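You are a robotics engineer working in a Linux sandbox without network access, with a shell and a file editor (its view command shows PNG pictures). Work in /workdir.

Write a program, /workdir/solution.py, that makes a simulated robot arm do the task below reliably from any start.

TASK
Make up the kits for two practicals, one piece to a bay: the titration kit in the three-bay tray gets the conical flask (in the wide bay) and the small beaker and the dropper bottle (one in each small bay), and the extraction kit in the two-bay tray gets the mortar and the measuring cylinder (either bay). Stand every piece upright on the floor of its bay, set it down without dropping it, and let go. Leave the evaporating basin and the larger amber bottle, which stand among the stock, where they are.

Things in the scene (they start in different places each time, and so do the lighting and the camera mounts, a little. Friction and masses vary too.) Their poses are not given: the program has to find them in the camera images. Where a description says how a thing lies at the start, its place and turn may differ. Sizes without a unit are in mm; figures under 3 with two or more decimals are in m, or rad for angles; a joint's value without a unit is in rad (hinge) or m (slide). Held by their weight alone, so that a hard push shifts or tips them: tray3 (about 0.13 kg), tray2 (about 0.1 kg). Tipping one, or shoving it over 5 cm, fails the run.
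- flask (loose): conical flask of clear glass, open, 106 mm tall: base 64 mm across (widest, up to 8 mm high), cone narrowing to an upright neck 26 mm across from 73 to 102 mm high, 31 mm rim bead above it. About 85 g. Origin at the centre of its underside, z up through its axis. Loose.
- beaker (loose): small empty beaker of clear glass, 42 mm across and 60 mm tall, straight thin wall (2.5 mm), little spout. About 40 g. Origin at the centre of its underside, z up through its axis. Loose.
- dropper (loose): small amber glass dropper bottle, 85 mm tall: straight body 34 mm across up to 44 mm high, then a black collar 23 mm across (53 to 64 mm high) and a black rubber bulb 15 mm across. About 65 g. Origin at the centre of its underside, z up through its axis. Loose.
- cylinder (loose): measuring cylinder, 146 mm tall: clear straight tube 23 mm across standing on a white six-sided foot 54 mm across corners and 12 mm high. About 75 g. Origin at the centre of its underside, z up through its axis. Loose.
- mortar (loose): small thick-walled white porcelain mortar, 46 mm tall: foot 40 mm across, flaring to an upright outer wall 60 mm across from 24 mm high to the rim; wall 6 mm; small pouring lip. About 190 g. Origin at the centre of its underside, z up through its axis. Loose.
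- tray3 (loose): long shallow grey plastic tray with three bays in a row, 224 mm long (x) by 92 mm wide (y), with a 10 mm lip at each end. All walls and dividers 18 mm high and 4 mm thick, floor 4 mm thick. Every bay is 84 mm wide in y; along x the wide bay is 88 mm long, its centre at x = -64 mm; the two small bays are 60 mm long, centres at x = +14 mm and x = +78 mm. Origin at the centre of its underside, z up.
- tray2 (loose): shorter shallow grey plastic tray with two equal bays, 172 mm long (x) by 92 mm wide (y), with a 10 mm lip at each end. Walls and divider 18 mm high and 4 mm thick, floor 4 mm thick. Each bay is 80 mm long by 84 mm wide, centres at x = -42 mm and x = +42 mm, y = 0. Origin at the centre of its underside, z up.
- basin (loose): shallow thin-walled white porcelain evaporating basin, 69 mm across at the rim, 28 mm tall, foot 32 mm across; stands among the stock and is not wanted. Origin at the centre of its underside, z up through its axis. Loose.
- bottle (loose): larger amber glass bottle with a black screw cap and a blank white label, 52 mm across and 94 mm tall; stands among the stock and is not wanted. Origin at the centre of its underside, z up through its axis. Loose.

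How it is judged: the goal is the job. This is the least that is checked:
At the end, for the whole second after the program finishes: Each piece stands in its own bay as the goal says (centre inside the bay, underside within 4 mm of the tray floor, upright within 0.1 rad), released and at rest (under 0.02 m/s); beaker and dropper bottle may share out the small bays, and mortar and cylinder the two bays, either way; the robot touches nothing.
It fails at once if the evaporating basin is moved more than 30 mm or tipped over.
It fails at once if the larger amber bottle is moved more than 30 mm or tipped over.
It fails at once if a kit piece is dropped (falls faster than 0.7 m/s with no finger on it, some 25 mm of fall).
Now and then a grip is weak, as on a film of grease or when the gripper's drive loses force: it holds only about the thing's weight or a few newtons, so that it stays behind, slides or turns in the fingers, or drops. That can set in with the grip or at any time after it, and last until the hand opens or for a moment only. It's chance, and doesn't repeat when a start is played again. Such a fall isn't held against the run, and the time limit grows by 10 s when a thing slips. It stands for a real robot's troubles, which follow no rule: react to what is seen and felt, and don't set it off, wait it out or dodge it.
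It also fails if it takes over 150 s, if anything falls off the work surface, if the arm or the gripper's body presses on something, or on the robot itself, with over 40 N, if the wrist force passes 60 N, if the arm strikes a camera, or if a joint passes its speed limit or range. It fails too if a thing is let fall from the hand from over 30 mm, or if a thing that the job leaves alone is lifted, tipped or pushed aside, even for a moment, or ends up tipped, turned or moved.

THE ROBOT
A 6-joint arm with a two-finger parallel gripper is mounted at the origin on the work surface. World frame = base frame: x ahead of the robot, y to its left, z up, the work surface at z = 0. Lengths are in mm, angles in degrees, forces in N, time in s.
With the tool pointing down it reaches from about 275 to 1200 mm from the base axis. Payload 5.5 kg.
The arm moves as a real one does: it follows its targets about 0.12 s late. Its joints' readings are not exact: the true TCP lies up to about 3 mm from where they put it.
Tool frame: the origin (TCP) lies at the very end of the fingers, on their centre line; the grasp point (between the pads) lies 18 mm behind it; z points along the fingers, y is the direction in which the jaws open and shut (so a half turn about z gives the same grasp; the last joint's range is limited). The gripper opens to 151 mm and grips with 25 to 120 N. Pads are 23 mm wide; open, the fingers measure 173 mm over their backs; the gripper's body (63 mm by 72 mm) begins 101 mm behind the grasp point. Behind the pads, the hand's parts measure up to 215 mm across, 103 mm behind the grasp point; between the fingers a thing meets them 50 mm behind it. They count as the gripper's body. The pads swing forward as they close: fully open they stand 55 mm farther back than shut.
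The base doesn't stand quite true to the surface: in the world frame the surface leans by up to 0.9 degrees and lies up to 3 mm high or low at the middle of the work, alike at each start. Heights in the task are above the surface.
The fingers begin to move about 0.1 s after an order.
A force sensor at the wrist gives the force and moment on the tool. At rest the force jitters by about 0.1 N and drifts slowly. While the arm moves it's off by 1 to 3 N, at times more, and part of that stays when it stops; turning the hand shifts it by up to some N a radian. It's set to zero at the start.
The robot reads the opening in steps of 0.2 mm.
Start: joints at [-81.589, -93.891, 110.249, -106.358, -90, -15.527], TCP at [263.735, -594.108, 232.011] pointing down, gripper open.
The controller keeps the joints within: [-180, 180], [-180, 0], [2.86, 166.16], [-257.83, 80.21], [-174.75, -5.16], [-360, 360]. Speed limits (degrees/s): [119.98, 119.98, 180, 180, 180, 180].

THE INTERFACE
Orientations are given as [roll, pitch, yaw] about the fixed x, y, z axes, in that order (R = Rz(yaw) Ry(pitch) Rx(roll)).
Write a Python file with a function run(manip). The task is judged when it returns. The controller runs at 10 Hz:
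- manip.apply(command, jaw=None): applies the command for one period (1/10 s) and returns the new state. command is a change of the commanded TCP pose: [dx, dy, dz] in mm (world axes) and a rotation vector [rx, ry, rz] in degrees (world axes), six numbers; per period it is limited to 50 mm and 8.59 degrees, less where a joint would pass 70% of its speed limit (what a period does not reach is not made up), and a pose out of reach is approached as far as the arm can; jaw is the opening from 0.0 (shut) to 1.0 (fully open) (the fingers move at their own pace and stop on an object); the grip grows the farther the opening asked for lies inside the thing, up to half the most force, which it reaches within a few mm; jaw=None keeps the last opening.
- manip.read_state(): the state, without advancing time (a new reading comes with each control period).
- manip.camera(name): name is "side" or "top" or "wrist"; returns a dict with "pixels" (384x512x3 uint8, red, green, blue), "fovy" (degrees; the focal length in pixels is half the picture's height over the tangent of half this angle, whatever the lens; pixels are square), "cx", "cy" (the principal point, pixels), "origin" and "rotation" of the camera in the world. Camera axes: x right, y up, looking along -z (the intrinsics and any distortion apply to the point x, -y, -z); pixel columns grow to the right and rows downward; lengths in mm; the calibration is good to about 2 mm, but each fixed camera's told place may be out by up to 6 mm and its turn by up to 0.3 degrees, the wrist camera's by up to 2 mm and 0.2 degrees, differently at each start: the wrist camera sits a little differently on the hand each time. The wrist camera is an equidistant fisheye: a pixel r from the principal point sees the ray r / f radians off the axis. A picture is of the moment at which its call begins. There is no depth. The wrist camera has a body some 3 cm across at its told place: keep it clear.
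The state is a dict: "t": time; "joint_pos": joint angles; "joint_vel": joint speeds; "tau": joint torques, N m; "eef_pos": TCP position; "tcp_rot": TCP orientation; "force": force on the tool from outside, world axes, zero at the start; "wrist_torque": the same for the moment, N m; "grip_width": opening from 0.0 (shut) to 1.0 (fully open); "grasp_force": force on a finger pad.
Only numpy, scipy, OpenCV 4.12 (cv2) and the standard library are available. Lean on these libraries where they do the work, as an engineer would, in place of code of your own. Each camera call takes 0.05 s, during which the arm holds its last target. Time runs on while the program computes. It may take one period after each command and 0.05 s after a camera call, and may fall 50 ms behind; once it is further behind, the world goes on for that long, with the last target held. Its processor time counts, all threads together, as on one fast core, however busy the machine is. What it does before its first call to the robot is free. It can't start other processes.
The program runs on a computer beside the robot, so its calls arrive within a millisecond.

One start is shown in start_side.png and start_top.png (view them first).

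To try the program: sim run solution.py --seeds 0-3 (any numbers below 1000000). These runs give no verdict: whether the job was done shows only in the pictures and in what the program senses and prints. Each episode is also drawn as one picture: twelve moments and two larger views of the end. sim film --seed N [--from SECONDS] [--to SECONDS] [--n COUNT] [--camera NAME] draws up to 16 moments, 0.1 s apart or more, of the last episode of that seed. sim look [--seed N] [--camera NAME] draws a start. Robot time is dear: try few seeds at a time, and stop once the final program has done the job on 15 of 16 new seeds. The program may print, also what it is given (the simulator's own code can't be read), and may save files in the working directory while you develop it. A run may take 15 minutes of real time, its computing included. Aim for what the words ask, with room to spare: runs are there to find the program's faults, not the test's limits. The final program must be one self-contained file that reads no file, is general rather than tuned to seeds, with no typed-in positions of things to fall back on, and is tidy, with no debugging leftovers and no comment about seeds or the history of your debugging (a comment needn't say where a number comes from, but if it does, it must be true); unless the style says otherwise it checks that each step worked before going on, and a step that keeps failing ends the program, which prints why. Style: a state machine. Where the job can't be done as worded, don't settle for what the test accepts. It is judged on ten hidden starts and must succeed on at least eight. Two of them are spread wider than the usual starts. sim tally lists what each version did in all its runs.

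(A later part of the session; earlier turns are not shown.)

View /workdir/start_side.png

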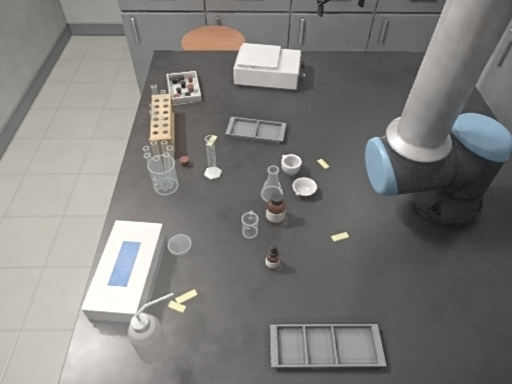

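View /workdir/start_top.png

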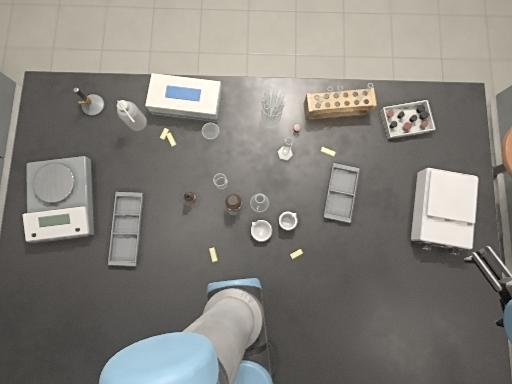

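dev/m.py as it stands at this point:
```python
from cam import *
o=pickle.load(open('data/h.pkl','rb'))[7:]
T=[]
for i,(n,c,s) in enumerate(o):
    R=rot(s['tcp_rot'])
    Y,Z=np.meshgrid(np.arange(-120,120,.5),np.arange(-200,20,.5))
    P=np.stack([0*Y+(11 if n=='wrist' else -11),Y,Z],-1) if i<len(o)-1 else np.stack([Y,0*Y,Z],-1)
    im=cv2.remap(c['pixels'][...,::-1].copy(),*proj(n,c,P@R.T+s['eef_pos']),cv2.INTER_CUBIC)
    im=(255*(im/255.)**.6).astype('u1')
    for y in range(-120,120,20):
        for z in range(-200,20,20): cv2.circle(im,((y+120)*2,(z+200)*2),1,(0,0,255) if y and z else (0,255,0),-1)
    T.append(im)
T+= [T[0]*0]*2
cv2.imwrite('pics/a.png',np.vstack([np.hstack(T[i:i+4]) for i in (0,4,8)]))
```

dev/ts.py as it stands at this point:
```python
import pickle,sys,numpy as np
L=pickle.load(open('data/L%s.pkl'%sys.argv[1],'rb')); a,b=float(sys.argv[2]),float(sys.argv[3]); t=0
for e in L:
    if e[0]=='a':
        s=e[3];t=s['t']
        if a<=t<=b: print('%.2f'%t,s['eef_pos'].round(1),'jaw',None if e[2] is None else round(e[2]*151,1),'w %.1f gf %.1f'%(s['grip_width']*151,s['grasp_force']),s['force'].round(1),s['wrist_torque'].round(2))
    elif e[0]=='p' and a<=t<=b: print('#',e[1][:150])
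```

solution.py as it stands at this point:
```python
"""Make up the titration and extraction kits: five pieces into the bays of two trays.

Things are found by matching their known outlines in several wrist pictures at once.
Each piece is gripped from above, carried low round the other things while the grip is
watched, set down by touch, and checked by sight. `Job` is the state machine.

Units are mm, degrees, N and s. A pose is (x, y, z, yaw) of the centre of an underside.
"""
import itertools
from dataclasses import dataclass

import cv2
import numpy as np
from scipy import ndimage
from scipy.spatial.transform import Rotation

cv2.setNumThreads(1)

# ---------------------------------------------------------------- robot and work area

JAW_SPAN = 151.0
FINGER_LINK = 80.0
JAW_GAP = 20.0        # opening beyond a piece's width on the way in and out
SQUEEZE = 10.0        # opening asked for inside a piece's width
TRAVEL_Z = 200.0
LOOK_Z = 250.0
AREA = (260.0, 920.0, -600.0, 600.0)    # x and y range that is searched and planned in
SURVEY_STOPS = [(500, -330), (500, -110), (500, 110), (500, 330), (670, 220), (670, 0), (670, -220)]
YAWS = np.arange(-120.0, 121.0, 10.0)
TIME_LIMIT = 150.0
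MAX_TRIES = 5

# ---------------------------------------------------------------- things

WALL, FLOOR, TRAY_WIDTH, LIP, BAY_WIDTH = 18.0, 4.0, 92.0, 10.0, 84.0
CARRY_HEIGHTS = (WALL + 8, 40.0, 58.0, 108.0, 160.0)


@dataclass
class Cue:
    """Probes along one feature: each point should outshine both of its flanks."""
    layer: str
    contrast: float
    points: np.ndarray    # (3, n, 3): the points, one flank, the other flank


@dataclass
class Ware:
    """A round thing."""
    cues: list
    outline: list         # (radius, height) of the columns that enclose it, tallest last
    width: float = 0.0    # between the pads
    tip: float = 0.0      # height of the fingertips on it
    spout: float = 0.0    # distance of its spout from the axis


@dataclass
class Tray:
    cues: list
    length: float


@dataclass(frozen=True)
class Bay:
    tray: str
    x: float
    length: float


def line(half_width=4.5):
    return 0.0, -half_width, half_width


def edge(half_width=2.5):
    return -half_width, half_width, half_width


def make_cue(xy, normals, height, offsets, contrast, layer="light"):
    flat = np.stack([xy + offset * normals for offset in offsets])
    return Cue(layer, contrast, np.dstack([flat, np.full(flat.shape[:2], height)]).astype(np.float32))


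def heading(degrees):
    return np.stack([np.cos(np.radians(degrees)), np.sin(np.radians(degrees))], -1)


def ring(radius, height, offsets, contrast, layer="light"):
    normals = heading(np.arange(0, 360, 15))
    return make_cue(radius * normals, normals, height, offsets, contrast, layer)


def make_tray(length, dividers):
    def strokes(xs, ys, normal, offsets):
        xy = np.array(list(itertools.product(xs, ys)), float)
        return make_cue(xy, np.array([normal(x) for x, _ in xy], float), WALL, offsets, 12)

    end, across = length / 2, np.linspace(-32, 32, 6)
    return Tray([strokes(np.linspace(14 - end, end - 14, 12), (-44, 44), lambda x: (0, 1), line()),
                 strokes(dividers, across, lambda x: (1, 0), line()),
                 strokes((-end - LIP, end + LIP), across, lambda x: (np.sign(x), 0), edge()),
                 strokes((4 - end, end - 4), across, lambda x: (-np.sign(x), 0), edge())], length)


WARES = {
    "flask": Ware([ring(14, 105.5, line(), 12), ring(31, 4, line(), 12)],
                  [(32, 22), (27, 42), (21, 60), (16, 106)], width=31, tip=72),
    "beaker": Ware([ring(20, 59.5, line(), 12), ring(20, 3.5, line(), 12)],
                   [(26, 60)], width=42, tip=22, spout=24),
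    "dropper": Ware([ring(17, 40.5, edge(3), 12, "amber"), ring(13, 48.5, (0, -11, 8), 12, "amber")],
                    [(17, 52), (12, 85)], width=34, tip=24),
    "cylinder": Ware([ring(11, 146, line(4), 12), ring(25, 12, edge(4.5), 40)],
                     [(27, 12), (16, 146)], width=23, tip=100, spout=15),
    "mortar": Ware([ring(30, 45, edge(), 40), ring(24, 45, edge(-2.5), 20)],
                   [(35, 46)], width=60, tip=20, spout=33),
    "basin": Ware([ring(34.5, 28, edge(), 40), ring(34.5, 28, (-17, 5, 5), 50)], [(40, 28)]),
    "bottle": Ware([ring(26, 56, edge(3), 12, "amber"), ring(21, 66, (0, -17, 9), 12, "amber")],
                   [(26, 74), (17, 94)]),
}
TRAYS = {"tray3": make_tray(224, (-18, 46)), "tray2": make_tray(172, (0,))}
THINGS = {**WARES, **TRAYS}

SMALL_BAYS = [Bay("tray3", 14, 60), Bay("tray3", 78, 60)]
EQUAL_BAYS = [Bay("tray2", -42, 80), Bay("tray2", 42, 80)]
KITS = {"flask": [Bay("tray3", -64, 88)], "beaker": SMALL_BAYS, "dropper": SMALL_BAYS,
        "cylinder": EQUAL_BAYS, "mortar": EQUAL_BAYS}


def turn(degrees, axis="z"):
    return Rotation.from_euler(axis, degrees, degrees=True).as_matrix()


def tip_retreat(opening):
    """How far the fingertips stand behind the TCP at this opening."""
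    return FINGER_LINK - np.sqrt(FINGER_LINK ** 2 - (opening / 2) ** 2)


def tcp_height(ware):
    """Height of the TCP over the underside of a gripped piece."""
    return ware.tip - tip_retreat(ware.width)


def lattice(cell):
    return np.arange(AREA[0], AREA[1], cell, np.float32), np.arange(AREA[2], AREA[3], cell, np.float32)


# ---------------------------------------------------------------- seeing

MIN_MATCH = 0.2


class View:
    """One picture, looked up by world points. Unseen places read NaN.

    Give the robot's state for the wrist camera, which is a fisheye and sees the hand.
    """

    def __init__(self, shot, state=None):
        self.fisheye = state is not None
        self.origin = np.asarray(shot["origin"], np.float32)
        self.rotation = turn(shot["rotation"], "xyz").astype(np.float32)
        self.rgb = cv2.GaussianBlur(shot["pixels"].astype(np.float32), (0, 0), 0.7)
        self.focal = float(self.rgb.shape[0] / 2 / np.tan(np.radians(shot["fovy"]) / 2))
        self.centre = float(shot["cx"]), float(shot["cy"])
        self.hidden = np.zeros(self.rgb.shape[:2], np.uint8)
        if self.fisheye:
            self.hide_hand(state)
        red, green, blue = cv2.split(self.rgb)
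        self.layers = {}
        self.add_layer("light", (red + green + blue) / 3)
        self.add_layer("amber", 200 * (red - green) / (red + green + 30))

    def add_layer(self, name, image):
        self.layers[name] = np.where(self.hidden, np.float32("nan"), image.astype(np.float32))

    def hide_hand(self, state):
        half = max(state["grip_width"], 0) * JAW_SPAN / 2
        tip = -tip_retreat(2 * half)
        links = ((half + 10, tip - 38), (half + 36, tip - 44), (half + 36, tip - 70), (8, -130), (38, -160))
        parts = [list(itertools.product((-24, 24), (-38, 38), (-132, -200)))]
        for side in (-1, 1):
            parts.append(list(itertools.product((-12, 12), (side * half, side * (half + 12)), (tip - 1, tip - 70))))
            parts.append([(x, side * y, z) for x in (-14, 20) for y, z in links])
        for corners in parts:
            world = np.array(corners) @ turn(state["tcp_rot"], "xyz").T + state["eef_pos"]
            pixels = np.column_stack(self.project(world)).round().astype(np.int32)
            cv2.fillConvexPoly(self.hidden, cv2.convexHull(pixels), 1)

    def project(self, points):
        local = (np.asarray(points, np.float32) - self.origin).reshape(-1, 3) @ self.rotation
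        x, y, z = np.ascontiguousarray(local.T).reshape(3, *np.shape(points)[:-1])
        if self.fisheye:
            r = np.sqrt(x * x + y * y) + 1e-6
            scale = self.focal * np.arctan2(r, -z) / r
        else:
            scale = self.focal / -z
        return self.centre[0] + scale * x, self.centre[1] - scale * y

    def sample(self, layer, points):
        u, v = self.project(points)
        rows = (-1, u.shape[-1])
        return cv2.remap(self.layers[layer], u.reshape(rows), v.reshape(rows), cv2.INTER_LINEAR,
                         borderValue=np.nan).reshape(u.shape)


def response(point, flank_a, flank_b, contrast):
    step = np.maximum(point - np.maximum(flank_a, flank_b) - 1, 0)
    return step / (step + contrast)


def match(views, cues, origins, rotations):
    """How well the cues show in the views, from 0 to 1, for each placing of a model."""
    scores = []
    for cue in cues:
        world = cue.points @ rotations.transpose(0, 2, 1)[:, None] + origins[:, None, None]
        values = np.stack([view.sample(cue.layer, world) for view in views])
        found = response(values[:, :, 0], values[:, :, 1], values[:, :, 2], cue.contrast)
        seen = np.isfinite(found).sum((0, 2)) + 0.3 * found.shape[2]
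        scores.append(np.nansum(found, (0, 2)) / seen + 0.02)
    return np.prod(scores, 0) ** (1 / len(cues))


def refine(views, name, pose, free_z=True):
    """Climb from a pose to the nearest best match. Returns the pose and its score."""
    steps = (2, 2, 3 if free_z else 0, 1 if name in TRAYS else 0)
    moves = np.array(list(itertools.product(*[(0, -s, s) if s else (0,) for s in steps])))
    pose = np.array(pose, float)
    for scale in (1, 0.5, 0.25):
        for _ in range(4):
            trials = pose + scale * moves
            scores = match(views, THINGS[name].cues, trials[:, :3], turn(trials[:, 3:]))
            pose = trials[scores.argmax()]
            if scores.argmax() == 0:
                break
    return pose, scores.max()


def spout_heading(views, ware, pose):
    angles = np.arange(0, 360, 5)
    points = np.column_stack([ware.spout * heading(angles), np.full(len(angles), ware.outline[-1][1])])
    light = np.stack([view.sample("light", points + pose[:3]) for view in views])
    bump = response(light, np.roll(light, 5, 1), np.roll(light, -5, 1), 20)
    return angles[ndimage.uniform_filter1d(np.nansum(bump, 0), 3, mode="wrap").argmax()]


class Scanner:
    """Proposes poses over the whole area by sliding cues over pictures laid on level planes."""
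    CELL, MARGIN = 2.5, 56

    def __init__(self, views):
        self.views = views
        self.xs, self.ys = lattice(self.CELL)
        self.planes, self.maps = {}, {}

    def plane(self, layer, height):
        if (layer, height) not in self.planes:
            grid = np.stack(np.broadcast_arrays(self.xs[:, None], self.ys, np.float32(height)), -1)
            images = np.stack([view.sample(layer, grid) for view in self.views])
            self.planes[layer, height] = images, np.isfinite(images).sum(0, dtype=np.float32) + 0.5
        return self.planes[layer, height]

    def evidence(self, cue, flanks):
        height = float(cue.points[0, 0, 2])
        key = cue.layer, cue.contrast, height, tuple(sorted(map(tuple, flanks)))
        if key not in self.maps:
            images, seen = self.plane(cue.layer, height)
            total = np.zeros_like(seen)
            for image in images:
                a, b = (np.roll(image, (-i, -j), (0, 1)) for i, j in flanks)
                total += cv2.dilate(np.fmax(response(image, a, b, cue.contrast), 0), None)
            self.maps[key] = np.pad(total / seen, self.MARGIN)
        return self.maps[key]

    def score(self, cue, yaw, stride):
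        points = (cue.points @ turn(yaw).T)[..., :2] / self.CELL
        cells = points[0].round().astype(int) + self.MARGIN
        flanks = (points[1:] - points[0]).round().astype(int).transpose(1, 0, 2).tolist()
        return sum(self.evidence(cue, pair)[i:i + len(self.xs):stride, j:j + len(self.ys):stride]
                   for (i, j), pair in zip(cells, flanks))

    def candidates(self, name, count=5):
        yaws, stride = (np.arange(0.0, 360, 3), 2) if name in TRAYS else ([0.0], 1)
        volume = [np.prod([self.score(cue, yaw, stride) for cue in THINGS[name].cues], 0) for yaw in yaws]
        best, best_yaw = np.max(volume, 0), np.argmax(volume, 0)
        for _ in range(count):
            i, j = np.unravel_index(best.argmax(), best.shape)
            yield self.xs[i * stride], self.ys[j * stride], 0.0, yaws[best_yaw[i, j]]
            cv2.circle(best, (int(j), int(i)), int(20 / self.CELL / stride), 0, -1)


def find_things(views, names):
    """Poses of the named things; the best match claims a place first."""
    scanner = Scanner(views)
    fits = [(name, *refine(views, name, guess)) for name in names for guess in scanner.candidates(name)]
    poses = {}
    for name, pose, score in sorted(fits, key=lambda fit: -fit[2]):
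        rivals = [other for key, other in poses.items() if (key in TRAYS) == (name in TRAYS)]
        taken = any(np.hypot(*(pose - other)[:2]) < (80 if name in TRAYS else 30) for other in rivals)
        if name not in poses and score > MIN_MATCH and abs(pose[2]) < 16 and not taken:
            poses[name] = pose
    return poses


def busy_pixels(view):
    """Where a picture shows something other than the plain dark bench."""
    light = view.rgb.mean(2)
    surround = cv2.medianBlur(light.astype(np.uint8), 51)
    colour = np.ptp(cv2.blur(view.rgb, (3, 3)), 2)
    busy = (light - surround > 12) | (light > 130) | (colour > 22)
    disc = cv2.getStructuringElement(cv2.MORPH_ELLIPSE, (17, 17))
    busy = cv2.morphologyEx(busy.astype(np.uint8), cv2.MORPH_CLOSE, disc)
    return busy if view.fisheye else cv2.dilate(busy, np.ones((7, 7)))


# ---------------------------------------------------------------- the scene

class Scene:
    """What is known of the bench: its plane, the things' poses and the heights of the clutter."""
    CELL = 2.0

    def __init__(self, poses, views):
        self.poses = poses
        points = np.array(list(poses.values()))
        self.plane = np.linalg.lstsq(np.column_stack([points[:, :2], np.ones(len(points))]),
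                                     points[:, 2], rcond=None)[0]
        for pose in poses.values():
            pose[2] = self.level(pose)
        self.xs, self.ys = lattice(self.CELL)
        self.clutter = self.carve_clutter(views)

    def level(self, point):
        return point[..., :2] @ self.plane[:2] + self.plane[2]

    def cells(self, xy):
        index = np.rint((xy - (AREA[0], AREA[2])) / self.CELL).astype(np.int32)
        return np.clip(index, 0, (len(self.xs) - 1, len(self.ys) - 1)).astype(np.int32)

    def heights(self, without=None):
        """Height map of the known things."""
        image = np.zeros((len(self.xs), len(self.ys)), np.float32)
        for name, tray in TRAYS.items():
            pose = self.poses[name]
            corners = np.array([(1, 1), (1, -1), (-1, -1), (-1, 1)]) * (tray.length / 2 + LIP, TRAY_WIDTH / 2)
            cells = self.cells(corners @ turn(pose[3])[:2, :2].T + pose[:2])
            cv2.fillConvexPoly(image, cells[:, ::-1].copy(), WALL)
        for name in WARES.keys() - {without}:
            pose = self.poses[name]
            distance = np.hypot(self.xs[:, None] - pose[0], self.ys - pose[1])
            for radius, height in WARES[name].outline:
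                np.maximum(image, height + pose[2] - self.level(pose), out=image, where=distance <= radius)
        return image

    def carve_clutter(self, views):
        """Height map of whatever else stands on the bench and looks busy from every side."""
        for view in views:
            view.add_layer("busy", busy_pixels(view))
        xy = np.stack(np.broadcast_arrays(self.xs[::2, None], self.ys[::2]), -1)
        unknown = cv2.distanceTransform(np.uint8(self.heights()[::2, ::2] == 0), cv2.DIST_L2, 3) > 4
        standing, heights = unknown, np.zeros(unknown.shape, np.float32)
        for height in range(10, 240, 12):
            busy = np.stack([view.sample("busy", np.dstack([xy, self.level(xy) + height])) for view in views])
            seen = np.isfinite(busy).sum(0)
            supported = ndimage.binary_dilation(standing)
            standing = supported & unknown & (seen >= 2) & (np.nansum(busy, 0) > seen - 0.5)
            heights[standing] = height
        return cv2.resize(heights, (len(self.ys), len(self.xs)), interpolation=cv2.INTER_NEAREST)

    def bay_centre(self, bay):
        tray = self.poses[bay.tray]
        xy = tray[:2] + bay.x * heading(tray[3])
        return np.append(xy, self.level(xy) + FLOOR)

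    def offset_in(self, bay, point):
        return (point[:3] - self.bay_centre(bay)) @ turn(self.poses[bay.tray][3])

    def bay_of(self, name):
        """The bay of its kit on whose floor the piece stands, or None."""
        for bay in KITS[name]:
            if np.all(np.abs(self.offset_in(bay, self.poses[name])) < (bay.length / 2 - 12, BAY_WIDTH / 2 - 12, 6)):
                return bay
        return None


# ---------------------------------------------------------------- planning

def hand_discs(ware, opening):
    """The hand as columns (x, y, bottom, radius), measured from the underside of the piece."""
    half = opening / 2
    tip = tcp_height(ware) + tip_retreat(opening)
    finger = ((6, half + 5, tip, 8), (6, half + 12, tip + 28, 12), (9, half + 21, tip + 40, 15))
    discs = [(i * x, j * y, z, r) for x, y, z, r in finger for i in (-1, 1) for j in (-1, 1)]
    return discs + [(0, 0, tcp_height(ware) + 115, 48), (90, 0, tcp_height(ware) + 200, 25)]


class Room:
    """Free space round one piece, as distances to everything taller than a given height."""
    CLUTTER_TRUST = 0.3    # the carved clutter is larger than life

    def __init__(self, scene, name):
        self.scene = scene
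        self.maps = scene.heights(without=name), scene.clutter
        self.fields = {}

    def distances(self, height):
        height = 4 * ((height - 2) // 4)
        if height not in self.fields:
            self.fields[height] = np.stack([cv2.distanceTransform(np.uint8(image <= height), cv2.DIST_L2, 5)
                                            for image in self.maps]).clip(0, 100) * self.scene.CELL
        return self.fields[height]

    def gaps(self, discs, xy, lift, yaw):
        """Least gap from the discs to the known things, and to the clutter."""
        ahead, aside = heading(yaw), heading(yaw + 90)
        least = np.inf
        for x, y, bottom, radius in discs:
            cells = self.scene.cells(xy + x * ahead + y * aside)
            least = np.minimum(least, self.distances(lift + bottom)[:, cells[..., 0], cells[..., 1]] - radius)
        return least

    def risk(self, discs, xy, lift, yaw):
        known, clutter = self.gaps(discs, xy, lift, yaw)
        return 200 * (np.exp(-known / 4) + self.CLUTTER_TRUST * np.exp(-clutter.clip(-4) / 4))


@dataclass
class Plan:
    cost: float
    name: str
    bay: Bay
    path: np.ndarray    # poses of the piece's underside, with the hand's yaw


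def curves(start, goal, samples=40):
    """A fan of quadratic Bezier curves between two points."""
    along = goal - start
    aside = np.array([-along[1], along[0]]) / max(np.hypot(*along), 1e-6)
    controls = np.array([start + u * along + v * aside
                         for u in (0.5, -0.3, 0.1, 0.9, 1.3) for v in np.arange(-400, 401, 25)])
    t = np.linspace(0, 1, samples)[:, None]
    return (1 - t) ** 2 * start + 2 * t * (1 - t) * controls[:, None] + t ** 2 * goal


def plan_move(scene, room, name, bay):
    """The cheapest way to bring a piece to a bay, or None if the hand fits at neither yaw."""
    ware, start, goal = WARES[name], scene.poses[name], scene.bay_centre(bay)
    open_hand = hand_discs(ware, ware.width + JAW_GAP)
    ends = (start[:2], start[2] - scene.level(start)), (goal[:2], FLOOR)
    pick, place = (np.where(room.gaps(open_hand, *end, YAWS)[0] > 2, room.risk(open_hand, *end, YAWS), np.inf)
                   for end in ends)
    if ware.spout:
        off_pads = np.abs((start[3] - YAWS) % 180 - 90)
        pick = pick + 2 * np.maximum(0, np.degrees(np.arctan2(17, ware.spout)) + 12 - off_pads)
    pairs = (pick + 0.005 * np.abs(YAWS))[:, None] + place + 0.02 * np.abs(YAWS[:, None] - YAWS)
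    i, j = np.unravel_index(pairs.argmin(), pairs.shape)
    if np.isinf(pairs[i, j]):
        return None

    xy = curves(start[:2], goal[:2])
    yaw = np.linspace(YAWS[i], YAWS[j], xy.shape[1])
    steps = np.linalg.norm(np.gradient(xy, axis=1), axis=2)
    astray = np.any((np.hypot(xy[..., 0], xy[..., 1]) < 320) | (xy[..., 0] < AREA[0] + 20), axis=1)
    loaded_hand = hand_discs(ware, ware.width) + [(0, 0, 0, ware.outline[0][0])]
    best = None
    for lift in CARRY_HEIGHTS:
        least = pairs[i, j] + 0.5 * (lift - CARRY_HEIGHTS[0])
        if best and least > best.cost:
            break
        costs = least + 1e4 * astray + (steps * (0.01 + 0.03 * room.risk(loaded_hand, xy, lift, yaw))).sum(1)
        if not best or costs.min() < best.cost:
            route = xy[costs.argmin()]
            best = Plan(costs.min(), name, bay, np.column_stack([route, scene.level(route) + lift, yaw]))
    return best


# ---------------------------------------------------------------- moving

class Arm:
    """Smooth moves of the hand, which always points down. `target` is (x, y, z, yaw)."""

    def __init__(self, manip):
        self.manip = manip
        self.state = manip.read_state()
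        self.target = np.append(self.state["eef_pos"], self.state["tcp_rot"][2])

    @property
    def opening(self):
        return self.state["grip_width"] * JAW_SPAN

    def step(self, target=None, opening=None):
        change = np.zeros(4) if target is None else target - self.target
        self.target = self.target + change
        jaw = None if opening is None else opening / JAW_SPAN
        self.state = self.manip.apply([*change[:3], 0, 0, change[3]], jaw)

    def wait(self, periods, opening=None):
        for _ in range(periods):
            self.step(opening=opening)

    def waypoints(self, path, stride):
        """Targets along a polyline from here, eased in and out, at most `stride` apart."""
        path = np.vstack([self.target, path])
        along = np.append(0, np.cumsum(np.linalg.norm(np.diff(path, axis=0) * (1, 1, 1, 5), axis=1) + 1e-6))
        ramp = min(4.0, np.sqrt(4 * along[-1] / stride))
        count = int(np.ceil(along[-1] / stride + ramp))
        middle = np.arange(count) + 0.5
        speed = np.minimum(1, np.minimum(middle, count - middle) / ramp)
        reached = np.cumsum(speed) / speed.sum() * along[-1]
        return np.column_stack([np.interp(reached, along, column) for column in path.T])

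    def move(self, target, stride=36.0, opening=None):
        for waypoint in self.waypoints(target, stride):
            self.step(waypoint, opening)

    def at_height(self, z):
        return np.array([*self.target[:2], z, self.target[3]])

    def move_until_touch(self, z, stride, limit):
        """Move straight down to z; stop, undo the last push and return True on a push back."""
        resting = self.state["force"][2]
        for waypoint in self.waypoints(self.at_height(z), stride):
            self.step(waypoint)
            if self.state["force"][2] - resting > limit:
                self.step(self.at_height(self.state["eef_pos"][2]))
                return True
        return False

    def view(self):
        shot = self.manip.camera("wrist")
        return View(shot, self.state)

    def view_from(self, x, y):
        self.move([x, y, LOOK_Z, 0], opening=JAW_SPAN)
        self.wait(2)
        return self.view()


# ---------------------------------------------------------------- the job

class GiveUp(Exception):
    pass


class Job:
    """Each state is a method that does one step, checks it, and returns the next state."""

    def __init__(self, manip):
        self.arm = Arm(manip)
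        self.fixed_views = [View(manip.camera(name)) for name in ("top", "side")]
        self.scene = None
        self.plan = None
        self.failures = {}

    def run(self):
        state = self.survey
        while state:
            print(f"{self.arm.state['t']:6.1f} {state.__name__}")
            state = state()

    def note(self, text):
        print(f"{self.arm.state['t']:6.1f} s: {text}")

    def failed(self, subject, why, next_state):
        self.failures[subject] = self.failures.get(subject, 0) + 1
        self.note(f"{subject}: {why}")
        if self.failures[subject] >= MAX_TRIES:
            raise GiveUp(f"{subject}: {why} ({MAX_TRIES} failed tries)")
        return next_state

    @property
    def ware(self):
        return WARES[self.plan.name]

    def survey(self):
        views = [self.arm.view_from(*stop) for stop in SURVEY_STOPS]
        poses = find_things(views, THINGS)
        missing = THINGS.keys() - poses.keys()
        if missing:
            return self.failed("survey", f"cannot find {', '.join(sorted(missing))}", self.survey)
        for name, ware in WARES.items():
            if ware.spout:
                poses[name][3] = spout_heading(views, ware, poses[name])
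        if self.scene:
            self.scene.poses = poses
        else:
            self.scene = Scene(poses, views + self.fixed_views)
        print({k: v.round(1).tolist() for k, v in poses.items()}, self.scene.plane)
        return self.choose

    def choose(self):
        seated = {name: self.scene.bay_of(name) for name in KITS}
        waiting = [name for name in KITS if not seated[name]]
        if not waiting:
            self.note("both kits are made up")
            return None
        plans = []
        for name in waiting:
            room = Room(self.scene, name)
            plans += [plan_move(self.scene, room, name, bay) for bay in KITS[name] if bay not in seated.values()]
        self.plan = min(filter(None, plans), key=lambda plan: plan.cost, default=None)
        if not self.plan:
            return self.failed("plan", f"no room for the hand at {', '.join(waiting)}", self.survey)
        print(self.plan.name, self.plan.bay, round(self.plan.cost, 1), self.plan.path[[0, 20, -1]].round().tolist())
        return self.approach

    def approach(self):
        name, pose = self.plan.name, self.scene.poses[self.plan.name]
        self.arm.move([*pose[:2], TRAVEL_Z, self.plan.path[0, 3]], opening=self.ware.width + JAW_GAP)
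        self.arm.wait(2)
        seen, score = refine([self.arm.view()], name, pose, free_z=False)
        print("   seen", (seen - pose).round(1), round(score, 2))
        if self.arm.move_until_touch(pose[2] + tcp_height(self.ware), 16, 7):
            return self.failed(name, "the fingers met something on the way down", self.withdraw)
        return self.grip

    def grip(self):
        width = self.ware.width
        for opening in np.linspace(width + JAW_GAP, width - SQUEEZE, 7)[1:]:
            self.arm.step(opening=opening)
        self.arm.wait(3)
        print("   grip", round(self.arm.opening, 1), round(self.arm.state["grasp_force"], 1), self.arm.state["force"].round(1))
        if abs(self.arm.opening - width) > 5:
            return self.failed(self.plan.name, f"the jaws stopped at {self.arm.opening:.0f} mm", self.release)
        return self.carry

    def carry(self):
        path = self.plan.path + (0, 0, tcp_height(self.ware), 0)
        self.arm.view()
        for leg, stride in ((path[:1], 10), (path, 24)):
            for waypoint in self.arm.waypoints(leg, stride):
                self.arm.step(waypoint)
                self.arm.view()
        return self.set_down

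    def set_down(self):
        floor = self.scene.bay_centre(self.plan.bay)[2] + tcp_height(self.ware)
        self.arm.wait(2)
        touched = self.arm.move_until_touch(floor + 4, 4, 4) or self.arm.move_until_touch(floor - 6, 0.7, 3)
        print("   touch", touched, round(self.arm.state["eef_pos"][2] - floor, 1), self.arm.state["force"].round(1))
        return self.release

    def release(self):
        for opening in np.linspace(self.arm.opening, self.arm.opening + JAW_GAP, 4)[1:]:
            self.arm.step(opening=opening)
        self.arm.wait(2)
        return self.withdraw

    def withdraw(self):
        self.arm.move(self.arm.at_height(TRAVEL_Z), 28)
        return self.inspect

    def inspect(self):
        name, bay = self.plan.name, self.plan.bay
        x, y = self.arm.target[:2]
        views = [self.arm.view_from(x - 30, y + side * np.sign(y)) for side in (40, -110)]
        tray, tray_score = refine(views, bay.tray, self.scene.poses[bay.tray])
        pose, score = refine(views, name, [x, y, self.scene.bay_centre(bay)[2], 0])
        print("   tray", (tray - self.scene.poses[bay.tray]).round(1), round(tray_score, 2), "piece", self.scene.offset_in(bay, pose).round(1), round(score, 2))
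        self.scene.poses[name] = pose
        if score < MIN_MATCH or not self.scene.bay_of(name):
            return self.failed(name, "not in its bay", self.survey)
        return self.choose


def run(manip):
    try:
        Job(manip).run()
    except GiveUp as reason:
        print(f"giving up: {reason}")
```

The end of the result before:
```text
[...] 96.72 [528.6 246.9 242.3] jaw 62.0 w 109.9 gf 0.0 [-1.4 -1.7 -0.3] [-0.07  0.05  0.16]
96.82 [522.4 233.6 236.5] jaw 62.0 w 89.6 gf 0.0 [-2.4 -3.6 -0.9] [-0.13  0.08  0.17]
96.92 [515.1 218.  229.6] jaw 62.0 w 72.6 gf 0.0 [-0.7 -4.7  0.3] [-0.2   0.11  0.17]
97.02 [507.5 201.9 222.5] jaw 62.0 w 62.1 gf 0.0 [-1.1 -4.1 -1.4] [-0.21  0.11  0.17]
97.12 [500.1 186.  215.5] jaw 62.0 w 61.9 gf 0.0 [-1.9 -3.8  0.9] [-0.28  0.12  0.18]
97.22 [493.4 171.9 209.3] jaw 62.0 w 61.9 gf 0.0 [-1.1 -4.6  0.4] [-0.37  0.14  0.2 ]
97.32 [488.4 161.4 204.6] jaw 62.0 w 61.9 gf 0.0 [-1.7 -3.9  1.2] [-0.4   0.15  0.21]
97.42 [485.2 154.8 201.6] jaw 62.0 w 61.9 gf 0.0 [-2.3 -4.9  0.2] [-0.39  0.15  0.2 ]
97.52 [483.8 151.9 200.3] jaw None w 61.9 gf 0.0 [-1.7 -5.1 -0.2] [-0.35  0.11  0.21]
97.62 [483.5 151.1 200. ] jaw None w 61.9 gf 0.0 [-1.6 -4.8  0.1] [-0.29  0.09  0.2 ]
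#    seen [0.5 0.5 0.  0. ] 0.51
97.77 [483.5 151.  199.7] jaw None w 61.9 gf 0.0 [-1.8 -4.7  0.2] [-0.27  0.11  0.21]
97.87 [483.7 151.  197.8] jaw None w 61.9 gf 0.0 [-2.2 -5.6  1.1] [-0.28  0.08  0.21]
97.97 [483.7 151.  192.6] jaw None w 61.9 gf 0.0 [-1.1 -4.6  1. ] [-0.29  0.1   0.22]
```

```bash
cd /workdir; cat > dev/logs.py <<'E'
import pickle,cv2,numpy as np
def load(sd):
    L=pickle.load(open('data/L%s.pkl'%sd,'rb'))
    for e in L:
        if e[0]=='c': e[2]['pixels']=cv2.imdecode(e[2]['pixels'],1)
    return L
def carries(L):
    out=[];on=False
    for e in L:
        if e[0]=='p':
            if 'Bay(' in e[1]: name=e[1].split()[0]
            if e[1].endswith(' carry'): on=True; out.append((name,[]))
            if e[1].endswith(' release'): on=False
        elif e[0]=='c' and on: out[-1][1].append((e[2],e[3]))
    return out
E
cat > dev/m.py <<'E'
from logs import *
R=[]
for sd,ks in ((3,(0,2,4)),(5,(3,4)),(6,(2,4))):
    C=carries(load(sd))
    for k in ks:
        n,fr=C[k]
        R.append(np.hstack([cv2.resize(fr[i][0]['pixels'][130:270,196:336,::-1],None,fx=1.8,fy=1.8,interpolation=cv2.INTER_CUBIC) for i in (0,3,5,7,9,12,len(fr)-6,-1)]))
cv2.imwrite('pics/a.png',np.vstack(R))
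E
python3 dev/m.py; python3 dev/ts.py 6 67.5 75.5
```

View /workdir/pics/a.png

```text
67.50 [ 677.5 -160.   121.1] jaw None w 43.1 gf 0.0 [-2.5  1.6 -0.9] [ 0.03  0.08 -0.06]
67.60 [ 677.4 -159.9  111.9] jaw None w 43.1 gf 0.0 [-3.   0.8 -1.1] [ 0.03  0.08 -0.06]
67.70 [ 677.3 -159.9  106.2] jaw None w 43.1 gf 0.0 [-2.4  0.8 -1.2] [ 0.03  0.08 -0.05]
#   67.7 grip
67.80 [ 677.3 -159.9  103.8] jaw 38.0 w 43.1 gf 0.0 [-2.8  0.7 -0.2] [ 0.02  0.08 -0.06]
67.90 [ 677.4 -160.   103.3] jaw 33.0 w 37.9 gf 0.0 [-2.9  0.8  0.5] [ 0.04  0.08 -0.07]
68.00 [ 677.5 -160.   103.2] jaw 28.0 w 33.0 gf 0.0 [-2.8  0.9  0.4] [ 0.02  0.08 -0.07]
68.10 [ 677.5 -160.   103.2] jaw 23.0 w 28.1 gf 0.0 [-2.9  0.9  0.4] [ 0.04  0.08 -0.07]
68.20 [ 677.5 -160.   103.2] jaw 18.0 w 23.1 gf 1.5 [-2.8  0.7  0.9] [ 0.03  0.08 -0.06]
68.30 [ 677.9 -160.2  103.7] jaw 13.0 w 20.4 gf 59.9 [-3.   0.7  5.2] [ 0.07  0.14 -0.06]
68.40 [ 677.9 -160.2  103.7] jaw None w 20.4 gf 59.9 [-3.   0.7  5.3] [ 0.07  0.15 -0.07]
68.50 [ 677.7 -160.1  103.5] jaw None w 22.1 gf 19.0 [-2.6  1.2 -1. ] [ 0.05  0.08 -0.07]
68.60 [ 677.6 -160.   103.3] jaw None w 22.5 gf 7.9 [-2.8  0.6  0.9] [-0.03  0.11 -0.06]
#    grip 22.5 7.9 [-2.8  0.6  0.9]
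#   68.6 carry
68.75 [ 677.5 -160.   103.4] jaw None w 22.5 gf 7.7 [-2.8  0.5 -0.8] [ 0.03  0.08 -0.06]
68.90 [ 677.4 -159.9  105. ] jaw None w 22.5 gf 7.7 [-2.7  1.  -1. ] [ 0.04  0.08 -0.06]
69.05 [ 677.4 -159.9  109.5] jaw None w 22.5 gf 7.7 [-2.8  0.7 -1.8] [ 0.05  0.06 -0.05]
69.20 [ 677.4 -160.   116.5] jaw None w 22.5 gf 6.8 [-2.3  0.8 -1.1] [ 0.03  0.08 -0.05]
69.35 [ 677.5 -160.   123.3] jaw None w 22.5 gf 5.7 [-2.5  0.3 -0.6] [-0.    0.07 -0.05]
69.50 [ 677.5 -160.   127.5] jaw None w 22.3 gf 7.8 [-2.7  0.5 -0.5] [ 0.02  0.08 -0.06]
69.65 [ 677.3 -159.6  129. ] jaw None w 22.3 gf 7.8 [-2.7  0.6 -0.8] [-0.07  0.05 -0.07]
69.80 [ 675.5 -156.6  129.2] jaw None w 22.3 gf 7.9 [-2.8 -0.7  1.2] [-0.33  0.   -0.05]
69.95 [ 670.9 -148.6  129.2] jaw None w 22.3 gf 8.1 [-1.9 -1.   0.5] [-0.4  -0.05 -0.07]
70.10 [ 663.3 -135.3  129. ] jaw None w 22.3 gf 8.3 [-1.3 -2.3  1.8] [-0.48 -0.05 -0.05]
70.25 [ 653.  -117.3  128.8] jaw None w 22.3 gf 8.2 [-0.5 -1.1  0.3] [-0.41 -0.11 -0.06]
70.40 [641.4 -96.7 128.6] jaw None w 22.3 gf 8.1 [-1.9 -1.5 -0.2] [-0.33 -0.13 -0.05]
70.55 [629.8 -75.8 128.4] jaw None w 22.3 gf 8.1 [-1.8 -2.2 -1. ] [-0.34 -0.11 -0.05]
70.70 [618.3 -54.8 128.1] jaw None w 22.3 gf 8.1 [-3.2 -1.6 -0.5] [-0.33 -0.12 -0.07]
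70.85 [606.9 -33.7 127.8] jaw None w 22.3 gf 8.1 [-2.1 -1.  -0.4] [-0.33 -0.1  -0.07]
71.00 [596.1 -12.7 128. ] jaw None w 18.6 gf 62.2 [-1.6 -2.6  1.7] [-0.54 -0.33 -0.05]
71.15 [585.2   8.5 127.8] jaw None w 18.6 gf 62.3 [-0.3 -1.5  3.2] [-0.63 -0.34 -0.06]
71.30 [574.4  29.9 127.6] jaw None w 18.6 gf 62.4 [-0.8 -1.9  3.4] [-0.67 -0.38 -0.07]
71.45 [563.9  51.4 127.5] jaw None w 18.6 gf 62.5 [-1.6 -1.   2.7] [-0.74 -0.4  -0.06]
71.60 [553.7  73.  127.3] jaw None w 18.6 gf 62.5 [-2.3  0.5  5.6] [-0.8  -0.42 -0.07]
71.75 [543.7  94.7 127.2] jaw None w 18.6 gf 62.6 [-1.1 -2.6  3.5] [-0.85 -0.48 -0.07]
71.90 [534.1 116.6 127. ] jaw None w 18.6 gf 62.7 [-1.8 -1.1  3.8] [-0.92 -0.51 -0.07]
72.05 [524.9 138.6 126.9] jaw None w 18.6 gf 62.8 [-1.2 -1.8  5.1] [-0.99 -0.54 -0.07]
72.20 [516.1 160.8 126.8] jaw None w 18.6 gf 62.8 [-1.6 -1.4  5.9] [-1.04 -0.57 -0.08]
72.35 [507.8 183.3 126.7] jaw None w 18.6 gf 62.9 [-1.7 -2.1  6.5] [-1.12 -0.58 -0.08]
72.50 [500.2 205.9 126.6] jaw None w 18.6 gf 62.9 [-1.2 -2.7  6.7] [-1.18 -0.58 -0.09]
72.65 [493.4 228.9 126.5] jaw None w 18.6 gf 63.0 [-2.2 -0.9  7.8] [-1.26 -0.58 -0.1 ]
72.80 [487.6 252.1 126.4] jaw None w 18.6 gf 63.1 [-2.1 -2.5  8.3] [-1.35 -0.56 -0.1 ]
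72.95 [483.3 275.6 126.4] jaw None w 18.6 gf 63.1 [-2.9 -2.8  7.7] [-1.42 -0.48 -0.11]
73.10 [481.  299.3 126.5] jaw None w 18.6 gf 63.2 [-1.2 -3.1  9.1] [-1.52 -0.36 -0.11]
73.25 [481.5 322.7 126.6] jaw None w 18.6 gf 63.3 [-3.  -3.4  9.9] [-1.57 -0.12 -0.12]
73.40 [485.4 342.5 126.7] jaw None w 18.6 gf 63.5 [-4.2 -3.1 11.4] [-1.81  0.2  -0.15]
73.55 [490.9 356.  126.9] jaw None w 18.6 gf 63.7 [-4.2 -2.2 12.9] [-1.74  0.49 -0.16]
73.70 [495.6 363.4 127.1] jaw None w 18.6 gf 63.9 [-4.7 -1.9 14.4] [-1.6   0.66 -0.18]
#   73.7 set_down
73.85 [497.6 365.9 127.2] jaw None w 18.6 gf 64.0 [-4.8 -1.9 14.8] [-1.57  0.68 -0.17]
73.95 [497.7 366.2 127.2] jaw None w 18.6 gf 64.0 [-5.1 -2.  14.8] [-1.63  0.74 -0.18]
74.05 [497.8 366.3 127.2] jaw None w 18.6 gf 64.2 [-5.4 -2.1 16.4] [-1.67  0.9  -0.19]
74.15 [498.  366.4 127. ] jaw None w 18.6 gf 65.2 [-7.3 -2.1 24.6] [-1.74  1.69 -0.22]
74.25 [498.3 366.5 127. ] jaw None w 18.6 gf 65.0 [-7.  -1.9 22. ] [-1.81  1.56 -0.22]
#    touch True 22.9 [-7.  -1.9 22. ]
#   74.2 release
74.35 [497.7 366.3 127.4] jaw 25.3 w 18.6 gf 62.7 [-1.7  0.1  5.3] [-0.44 -0.75 -0.08]
74.45 [497.  366.2 127.1] jaw 32.0 w 25.3 gf 0.0 [-3.1  0.8  0. ] [ 0.04  0.11 -0.07]
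74.55 [496.8 366.2 127. ] jaw 38.6 w 31.9 gf 0.0 [-3.2  0.9 -0.1] [ 0.04  0.08 -0.08]
74.65 [496.8 366.2 127. ] jaw None w 38.6 gf 0.0 [-3.3  1.   0. ] [ 0.05  0.09 -0.07]
74.75 [496.8 366.2 127. ] jaw None w 38.6 gf 0.0 [-3.2  0.9 -0.1] [ 0.04  0.08 -0.08]
#   74.8 withdraw
74.85 [496.7 366.1 127.5] jaw None w 38.6 gf 0.0 [-3.1  0.9 -0.9] [ 0.04  0.09 -0.07]
74.95 [496.5 366.  131.7] jaw None w 38.6 gf 0.0 [-2.5  0.9 -0.8] [ 0.04  0.08 -0.06]
75.05 [496.5 366.  142.7] jaw None w 38.6 gf 0.0 [-2.9  0.8 -0.4] [ 0.03  0.08 -0.06]
75.15 [496.7 366.1 160.7] jaw None w 38.6 gf 0.0 [-2.4  1.3  0.6] [ 0.04  0.05 -0.06]
75.25 [497.1 366.3 179.7] jaw None w 38.6 gf 0.0 [-2.7  0.9  0.7] [ 0.05  0.06 -0.06]
75.35 [497.3 366.3 192.9] jaw None w 38.6 gf 0.0 [-4.   0.8  1.9] [ 0.04  0.07 -0.06]
#   75.3 inspect
75.45 [497.  366.5 198.8] jaw 151.0 w 38.6 gf 0.0 [-3.2  0.7  0.5] [ 0.02  0.05 -0.07]
```

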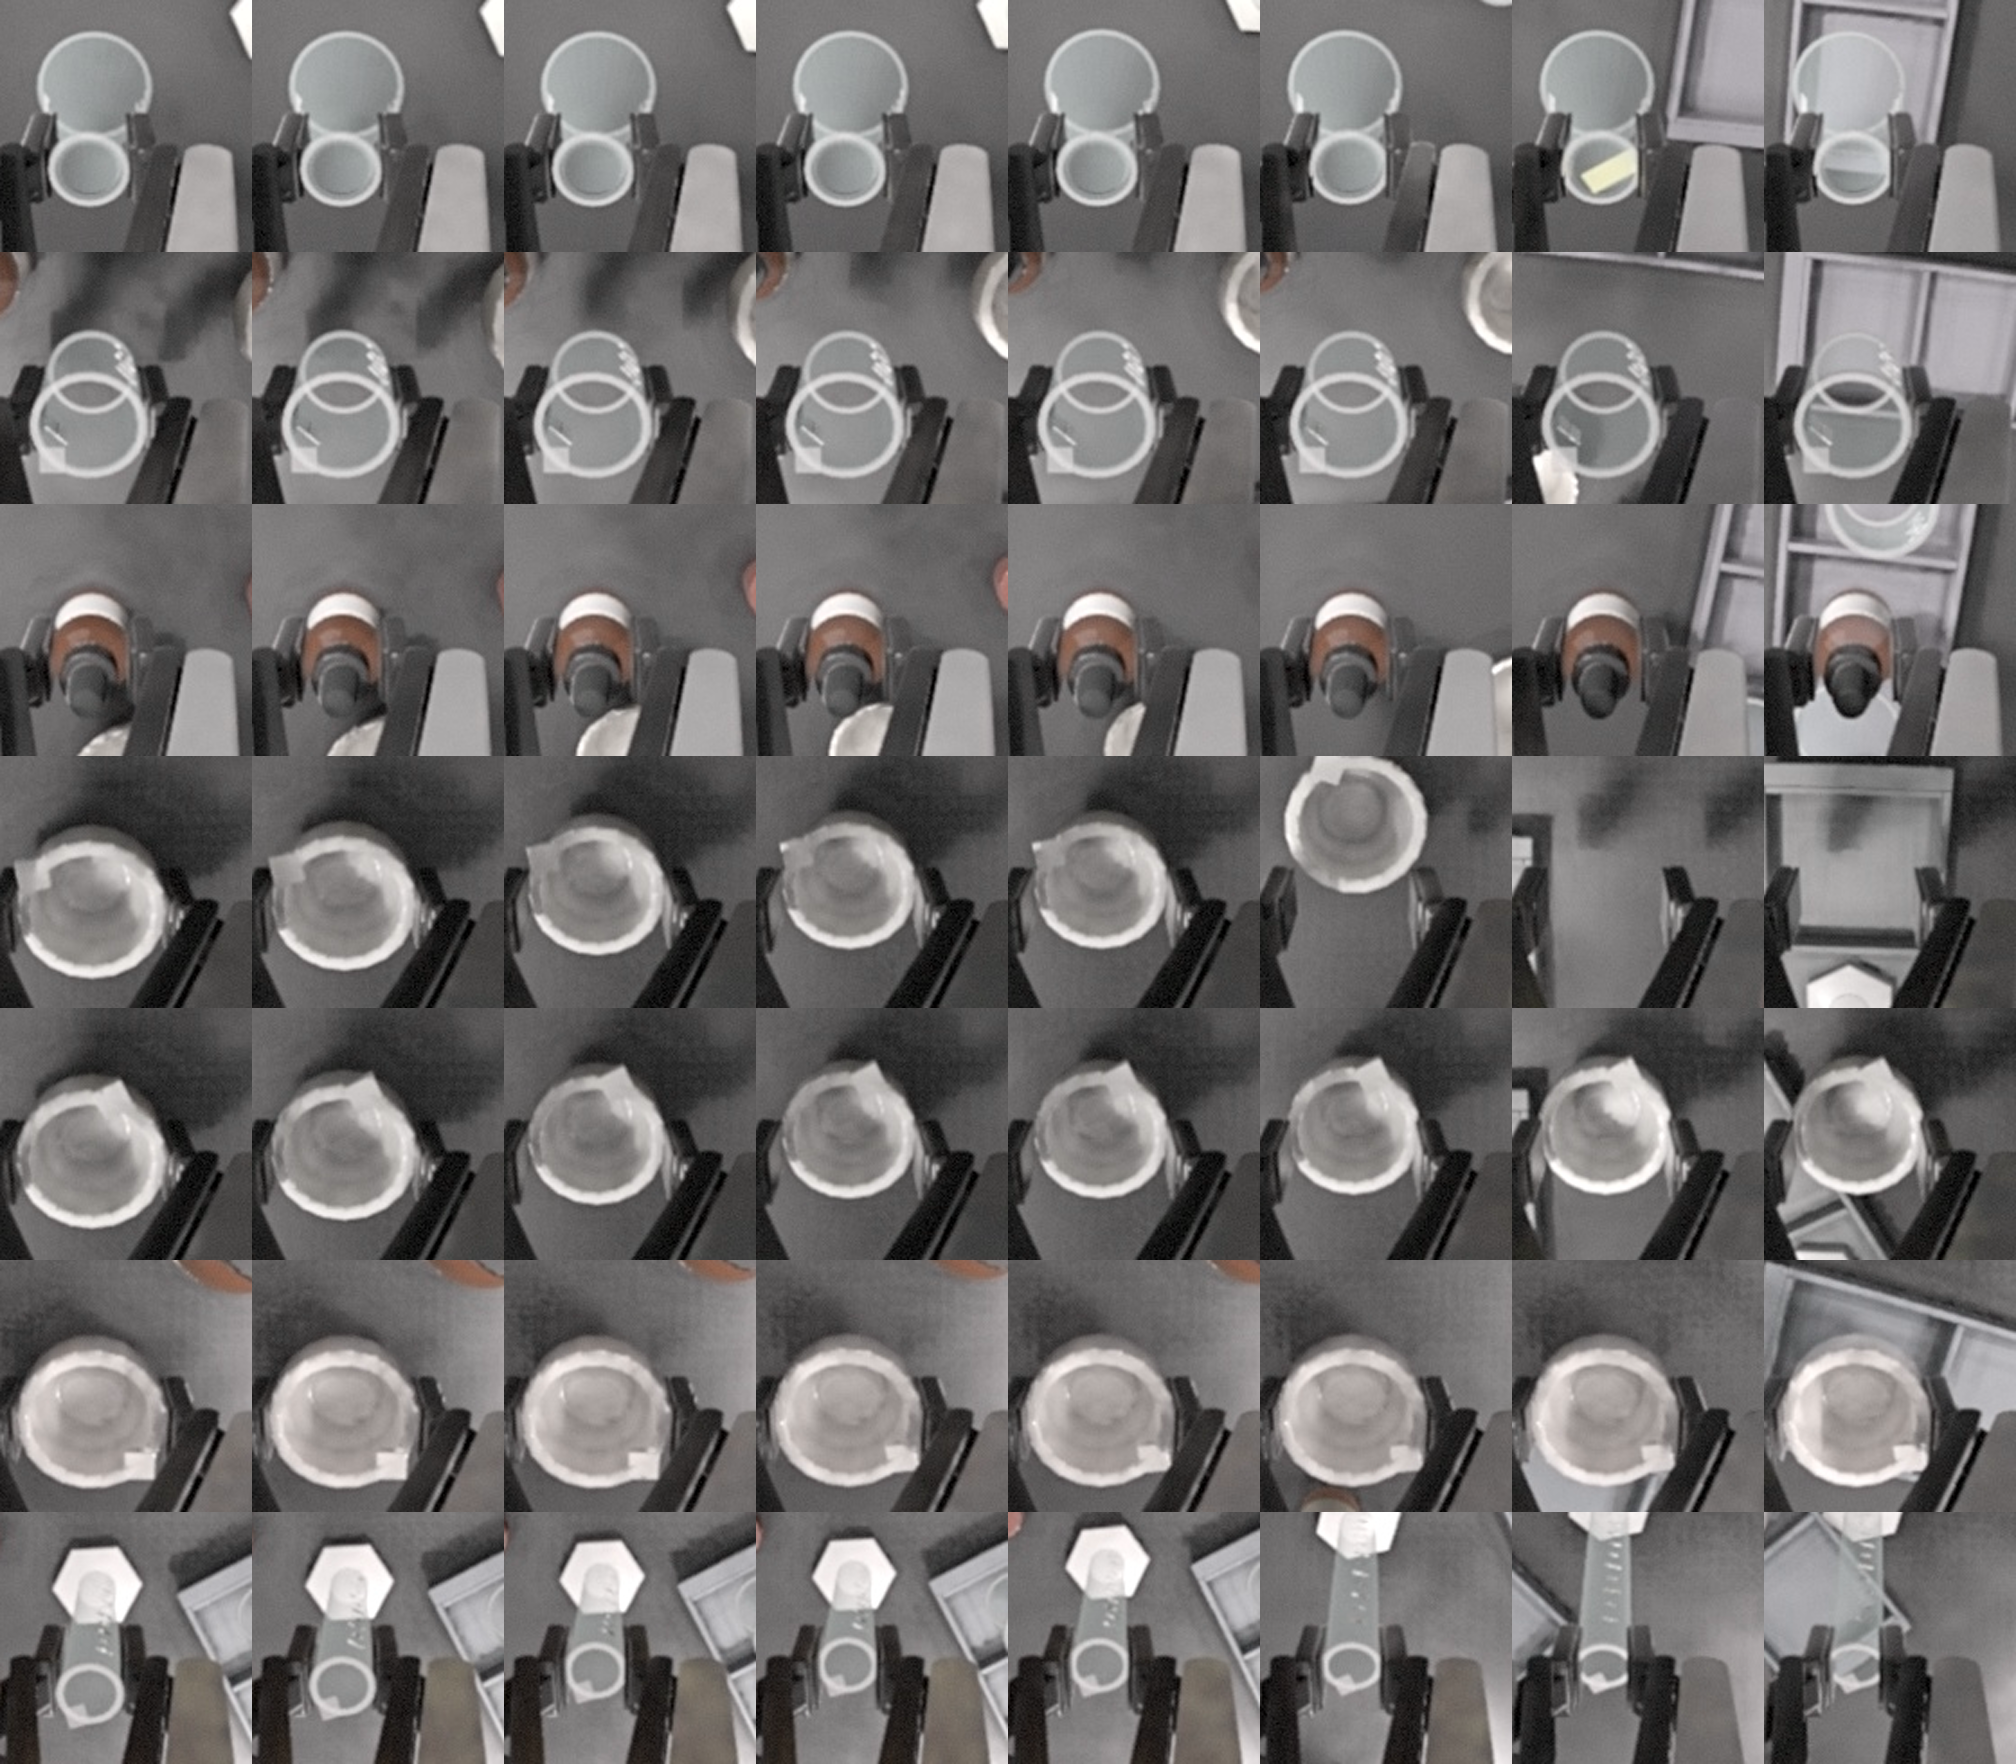

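```bash
cd /workdir; python3 - <<'E'
s=open('solution.py').read()
def rep(a,b):
    global s
    assert s.count(a)==1,a
    s=s.replace(a,b)
rep("TIME_LIMIT = 150.0\nMAX_TRIES = 5","FIRM_GRIP = 40.0      # a sound grip gives about 60 N on a pad\nMAX_TRIES = 6")
rep("(WALL + 8, 40.0,","(WALL + 10, 40.0,")
rep('''def busy_pixels(view):''','''class Hold:
    """Follows a gripped piece in the wrist picture: how far it has slid and swung between the pads."""
    SLIDES, SWINGS = (grid.ravel() for grid in np.meshgrid(np.arange(-4, 33, 1.5), np.arange(-32, 33, 2)))

    def __init__(self, name, view, hand):
        self.ware = WARES[name]
        pose, _ = refine([view], name, hand - (0, 0, tcp_height(self.ware), 0), free_z=False)
        foot = (pose[:3] - hand[:3]) @ turn(hand[3])
        pivot = np.array([foot[0], foot[1], -PAD_MIDDLE])
        self.rotations = turn(self.SWINGS[:, None], "y")
        self.feet = pivot + self.rotations @ (foot - pivot) - self.SLIDES[:, None] * self.rotations[:, :, 2]
        self.shifts = self.feet - foot
        self.unmoved = (np.abs(self.SLIDES) <= 3) & (np.abs(self.SWINGS) <= 6)

    def shift(self, view, hand):
        """How far the piece's underside has moved in the hand (world axes); None if it has not."""
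        frame = turn(hand[3])
        scores = match([view], self.ware.cues, self.feet @ frame.T + hand[:3], frame @ self.rotations)
        if scores.max() < max(MIN_MATCH, 1.25 * scores[self.unmoved].max()):
            return None
        return frame @ self.shifts[scores.argmax()]


def busy_pixels(view):''')
rep("FINGER_LINK = 80.0\n","FINGER_LINK = 80.0\nPAD_MIDDLE = -18.0\n")
s=s.replace("PAD_MIDDLE = -18.0","GRASP_POINT = 18.0    # behind the TCP").replace("-PAD_MIDDLE","GRASP_POINT")
open('solution.py','w').write(s)
E
cat > dev/t4.py <<'E'
import sys; sys.path.insert(0,'.')
from solution import *
from logs import *
import time
for sd in sys.argv[1:]:
  for n,fr in carries(load(sd)):
    hand=lambda s:np.append(s['eef_pos'],s['tcp_rot'][2])
    H=Hold(n,View(*fr[0]),hand(fr[0][1])); o=[];ra=[];sc=[]
    t=time.process_time()
    for c,s in fr:
        v=View(c,s);h=hand(s);F=turn(h[3]); S=match([v],H.ware.cues,H.feet@F.T+h[:3],F@H.rotations); k=S.argmax()
        ra.append(S.max()/S[H.unmoved].max()); sc.append(S[H.unmoved].max())
        o.append('%s%.0f/%.0f'%('*' if H.shift(v,h) is not None else '',H.SLIDES[k],H.SWINGS[k]))
    print(sd,n,'%.3f'%((time.process_time()-t)/len(fr)),'ratio %.2f score %.2f-%.2f'%(max(ra),min(sc),max(sc)),' '.join(o[::2]))
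E
OMP_NUM_THREADS=1 python3 dev/t4.py 3 4 5 6
```

```text
3 flask 0.009 ratio 1.00 score 0.21-0.50 -2/-2 -2/-2 -2/-2 -2/-2 -2/-2 -2/-2 -1/-2 -1/-2 -1/-2 -1/-2 -1/-2 0/-2
3 cylinder 0.009 ratio 1.00 score 0.49-0.52 2/-2 2/-2 2/-2 2/-2 2/-2 2/-2 2/-2 2/-2 2/-2 2/-2 2/-2 2/-2
3 beaker 0.009 ratio 1.00 score 0.39-0.53 -1/0 -1/0 -1/0 -1/0 -1/0 -1/0 -1/0 -1/0 -1/0 0/0 -1/0 -1/0 -1/0 0/0
3 mortar 0.009 ratio 1.00 score 0.42-0.49 0/0 -1/2 0/0 -1/2 0/0 0/0 0/0 0/0 0/0 0/0 0/0
3 dropper 0.009 ratio 1.00 score 0.19-0.24 -1/2 -2/4 -2/4 -2/4 -2/4 -1/0 -2/4 -2/4 -2/4 -2/4 -2/6 -2/4 -1/2 -1/4 0/-2 -1/4
4 beaker 0.009 ratio 1.00 score 0.47-0.50 0/-2 0/-2 0/-2 0/-2 0/-2 0/-2 0/-2 0/-2 0/-2 0/-2
4 cylinder 0.008 ratio 1.00 score 0.33-0.51 0/-2 0/-2 0/-2 0/-2 0/-2 0/-2 0/-2 0/-2 0/-2 0/-2 2/-2 0/-2 0/-2 2/-2 0/-2
4 flask 0.008 ratio 1.00 score 0.29-0.52 -2/-2 -1/-2 -1/-2 -2/-2 -2/-2 -1/-2 0/0 -1/-2 -1/-2 -1/-2 -1/-2 -1/-2 -1/-2 -1/-2 -1/-2 -1/-2
4 mortar 0.008 ratio 1.00 score 0.48-0.55 0/0 0/0 0/0 0/0 0/0 0/0 0/0 0/0 0/0 0/0 0/0 0/0 0/0 0/0 0/0 0/-2
4 dropper 0.009 ratio 1.07 score 0.18-0.21 32/26 17/30 0/-2 -4/6 0/-2 -4/8 -4/6 -4/6 -1/6 -4/6 -1/6 -4/10 2/-4 20/28 17/32
5 dropper 0.009 ratio 1.03 score 0.12-0.21 -2/8 -2/6 -2/6 -2/6 -2/6 -4/6 -2/2 -2/4 -1/2 -2/6 -1/8 -2/4 -2/6 -2/6 5/-10
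5 cylinder 0.009 ratio 1.00 score 0.27-0.51 0/-2 0/-2 0/-2 0/-2 0/-2 0/-2 0/-2 0/-2 0/-2 0/-2 0/-2 0/-2 0/-2 0/-2 0/-2 0/-2
5 flask 0.009 ratio 1.00 score 0.42-0.52 -2/-2 -2/-2 -2/-2 -2/-2 -2/-2 -2/-2 -2/-2 -2/-2 -2/-2 -1/-2 -2/-2 -2/-2 -1/0 -2/-2 -2/-2 -2/-2 0/0
5 mortar 0.009 ratio 4.89 score 0.04-0.51 0/-2 5/2 *16/2 *28/4 *26/-2 *29/0 30/-32 -4/4 32/32 -1/10 8/-4 24/28 -2/-4 -4/-4 6/-12
5 mortar 0.009 ratio 4.91 score 0.10-0.51 0/0 2/0 *16/6 *29/4 *32/4 *32/2 *32/0 *32/0 *32/0 *32/0 *32/0 *32/0 *32/0 *30/-2 *30/-2
5 beaker 0.009 ratio 1.18 score 0.15-0.53 0/-2 0/-2 0/-2 0/-2 0/-2 0/-2 0/-2 0/-2 0/-2 0/-2 0/-2 0/-2 -1/-2 -2/-4 0/-2 0/-2 0/-2 -1/-2 -1/-2
6 flask 0.009 ratio 1.00 score 0.35-0.51 -2/-2 -2/-2 -2/-2 -2/-2 -1/-2 -1/-2 -1/-2 -2/-2 -1/0
6 beaker 0.009 ratio 1.00 score 0.34-0.51 -1/-2 0/-2 -1/-2 0/-2 -1/-2 0/-2 -1/-2 -1/-2 -1/-2 -1/-2 0/-2
6 mortar 0.009 ratio 1.00 score 0.48-0.52 -1/4 0/2 0/2 2/4 2/4 2/4 2/4 2/4 2/6 2/4 2/4 2/4 2/2
6 dropper 0.009 ratio 1.02 score 0.16-0.23 2/-6 -1/0 -4/8 -2/2 0/-2 2/-6 -2/2 2/-6 0/0 -4/2 -4/2 -2/2 -4/8 -4/2 -4/10 2/-4
6 cylinder 0.009 ratio 10.11 score 0.05-0.54 0/-2 2/-2 *14/-2 *24/-2 *26/-2 *26/-10 *26/-18 *26/-20 *26/-20 *26/-22 *26/-22 *26/-22 *26/-22 *26/-22 *26/-22 *26/-22 *26/-24 *26/-22
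6 cylinder 0.009 ratio 1.00 score 0.50-0.53 0/-2 2/-2 2/-2 0/-2 2/-2 2/-2 2/-2 2/-2
```

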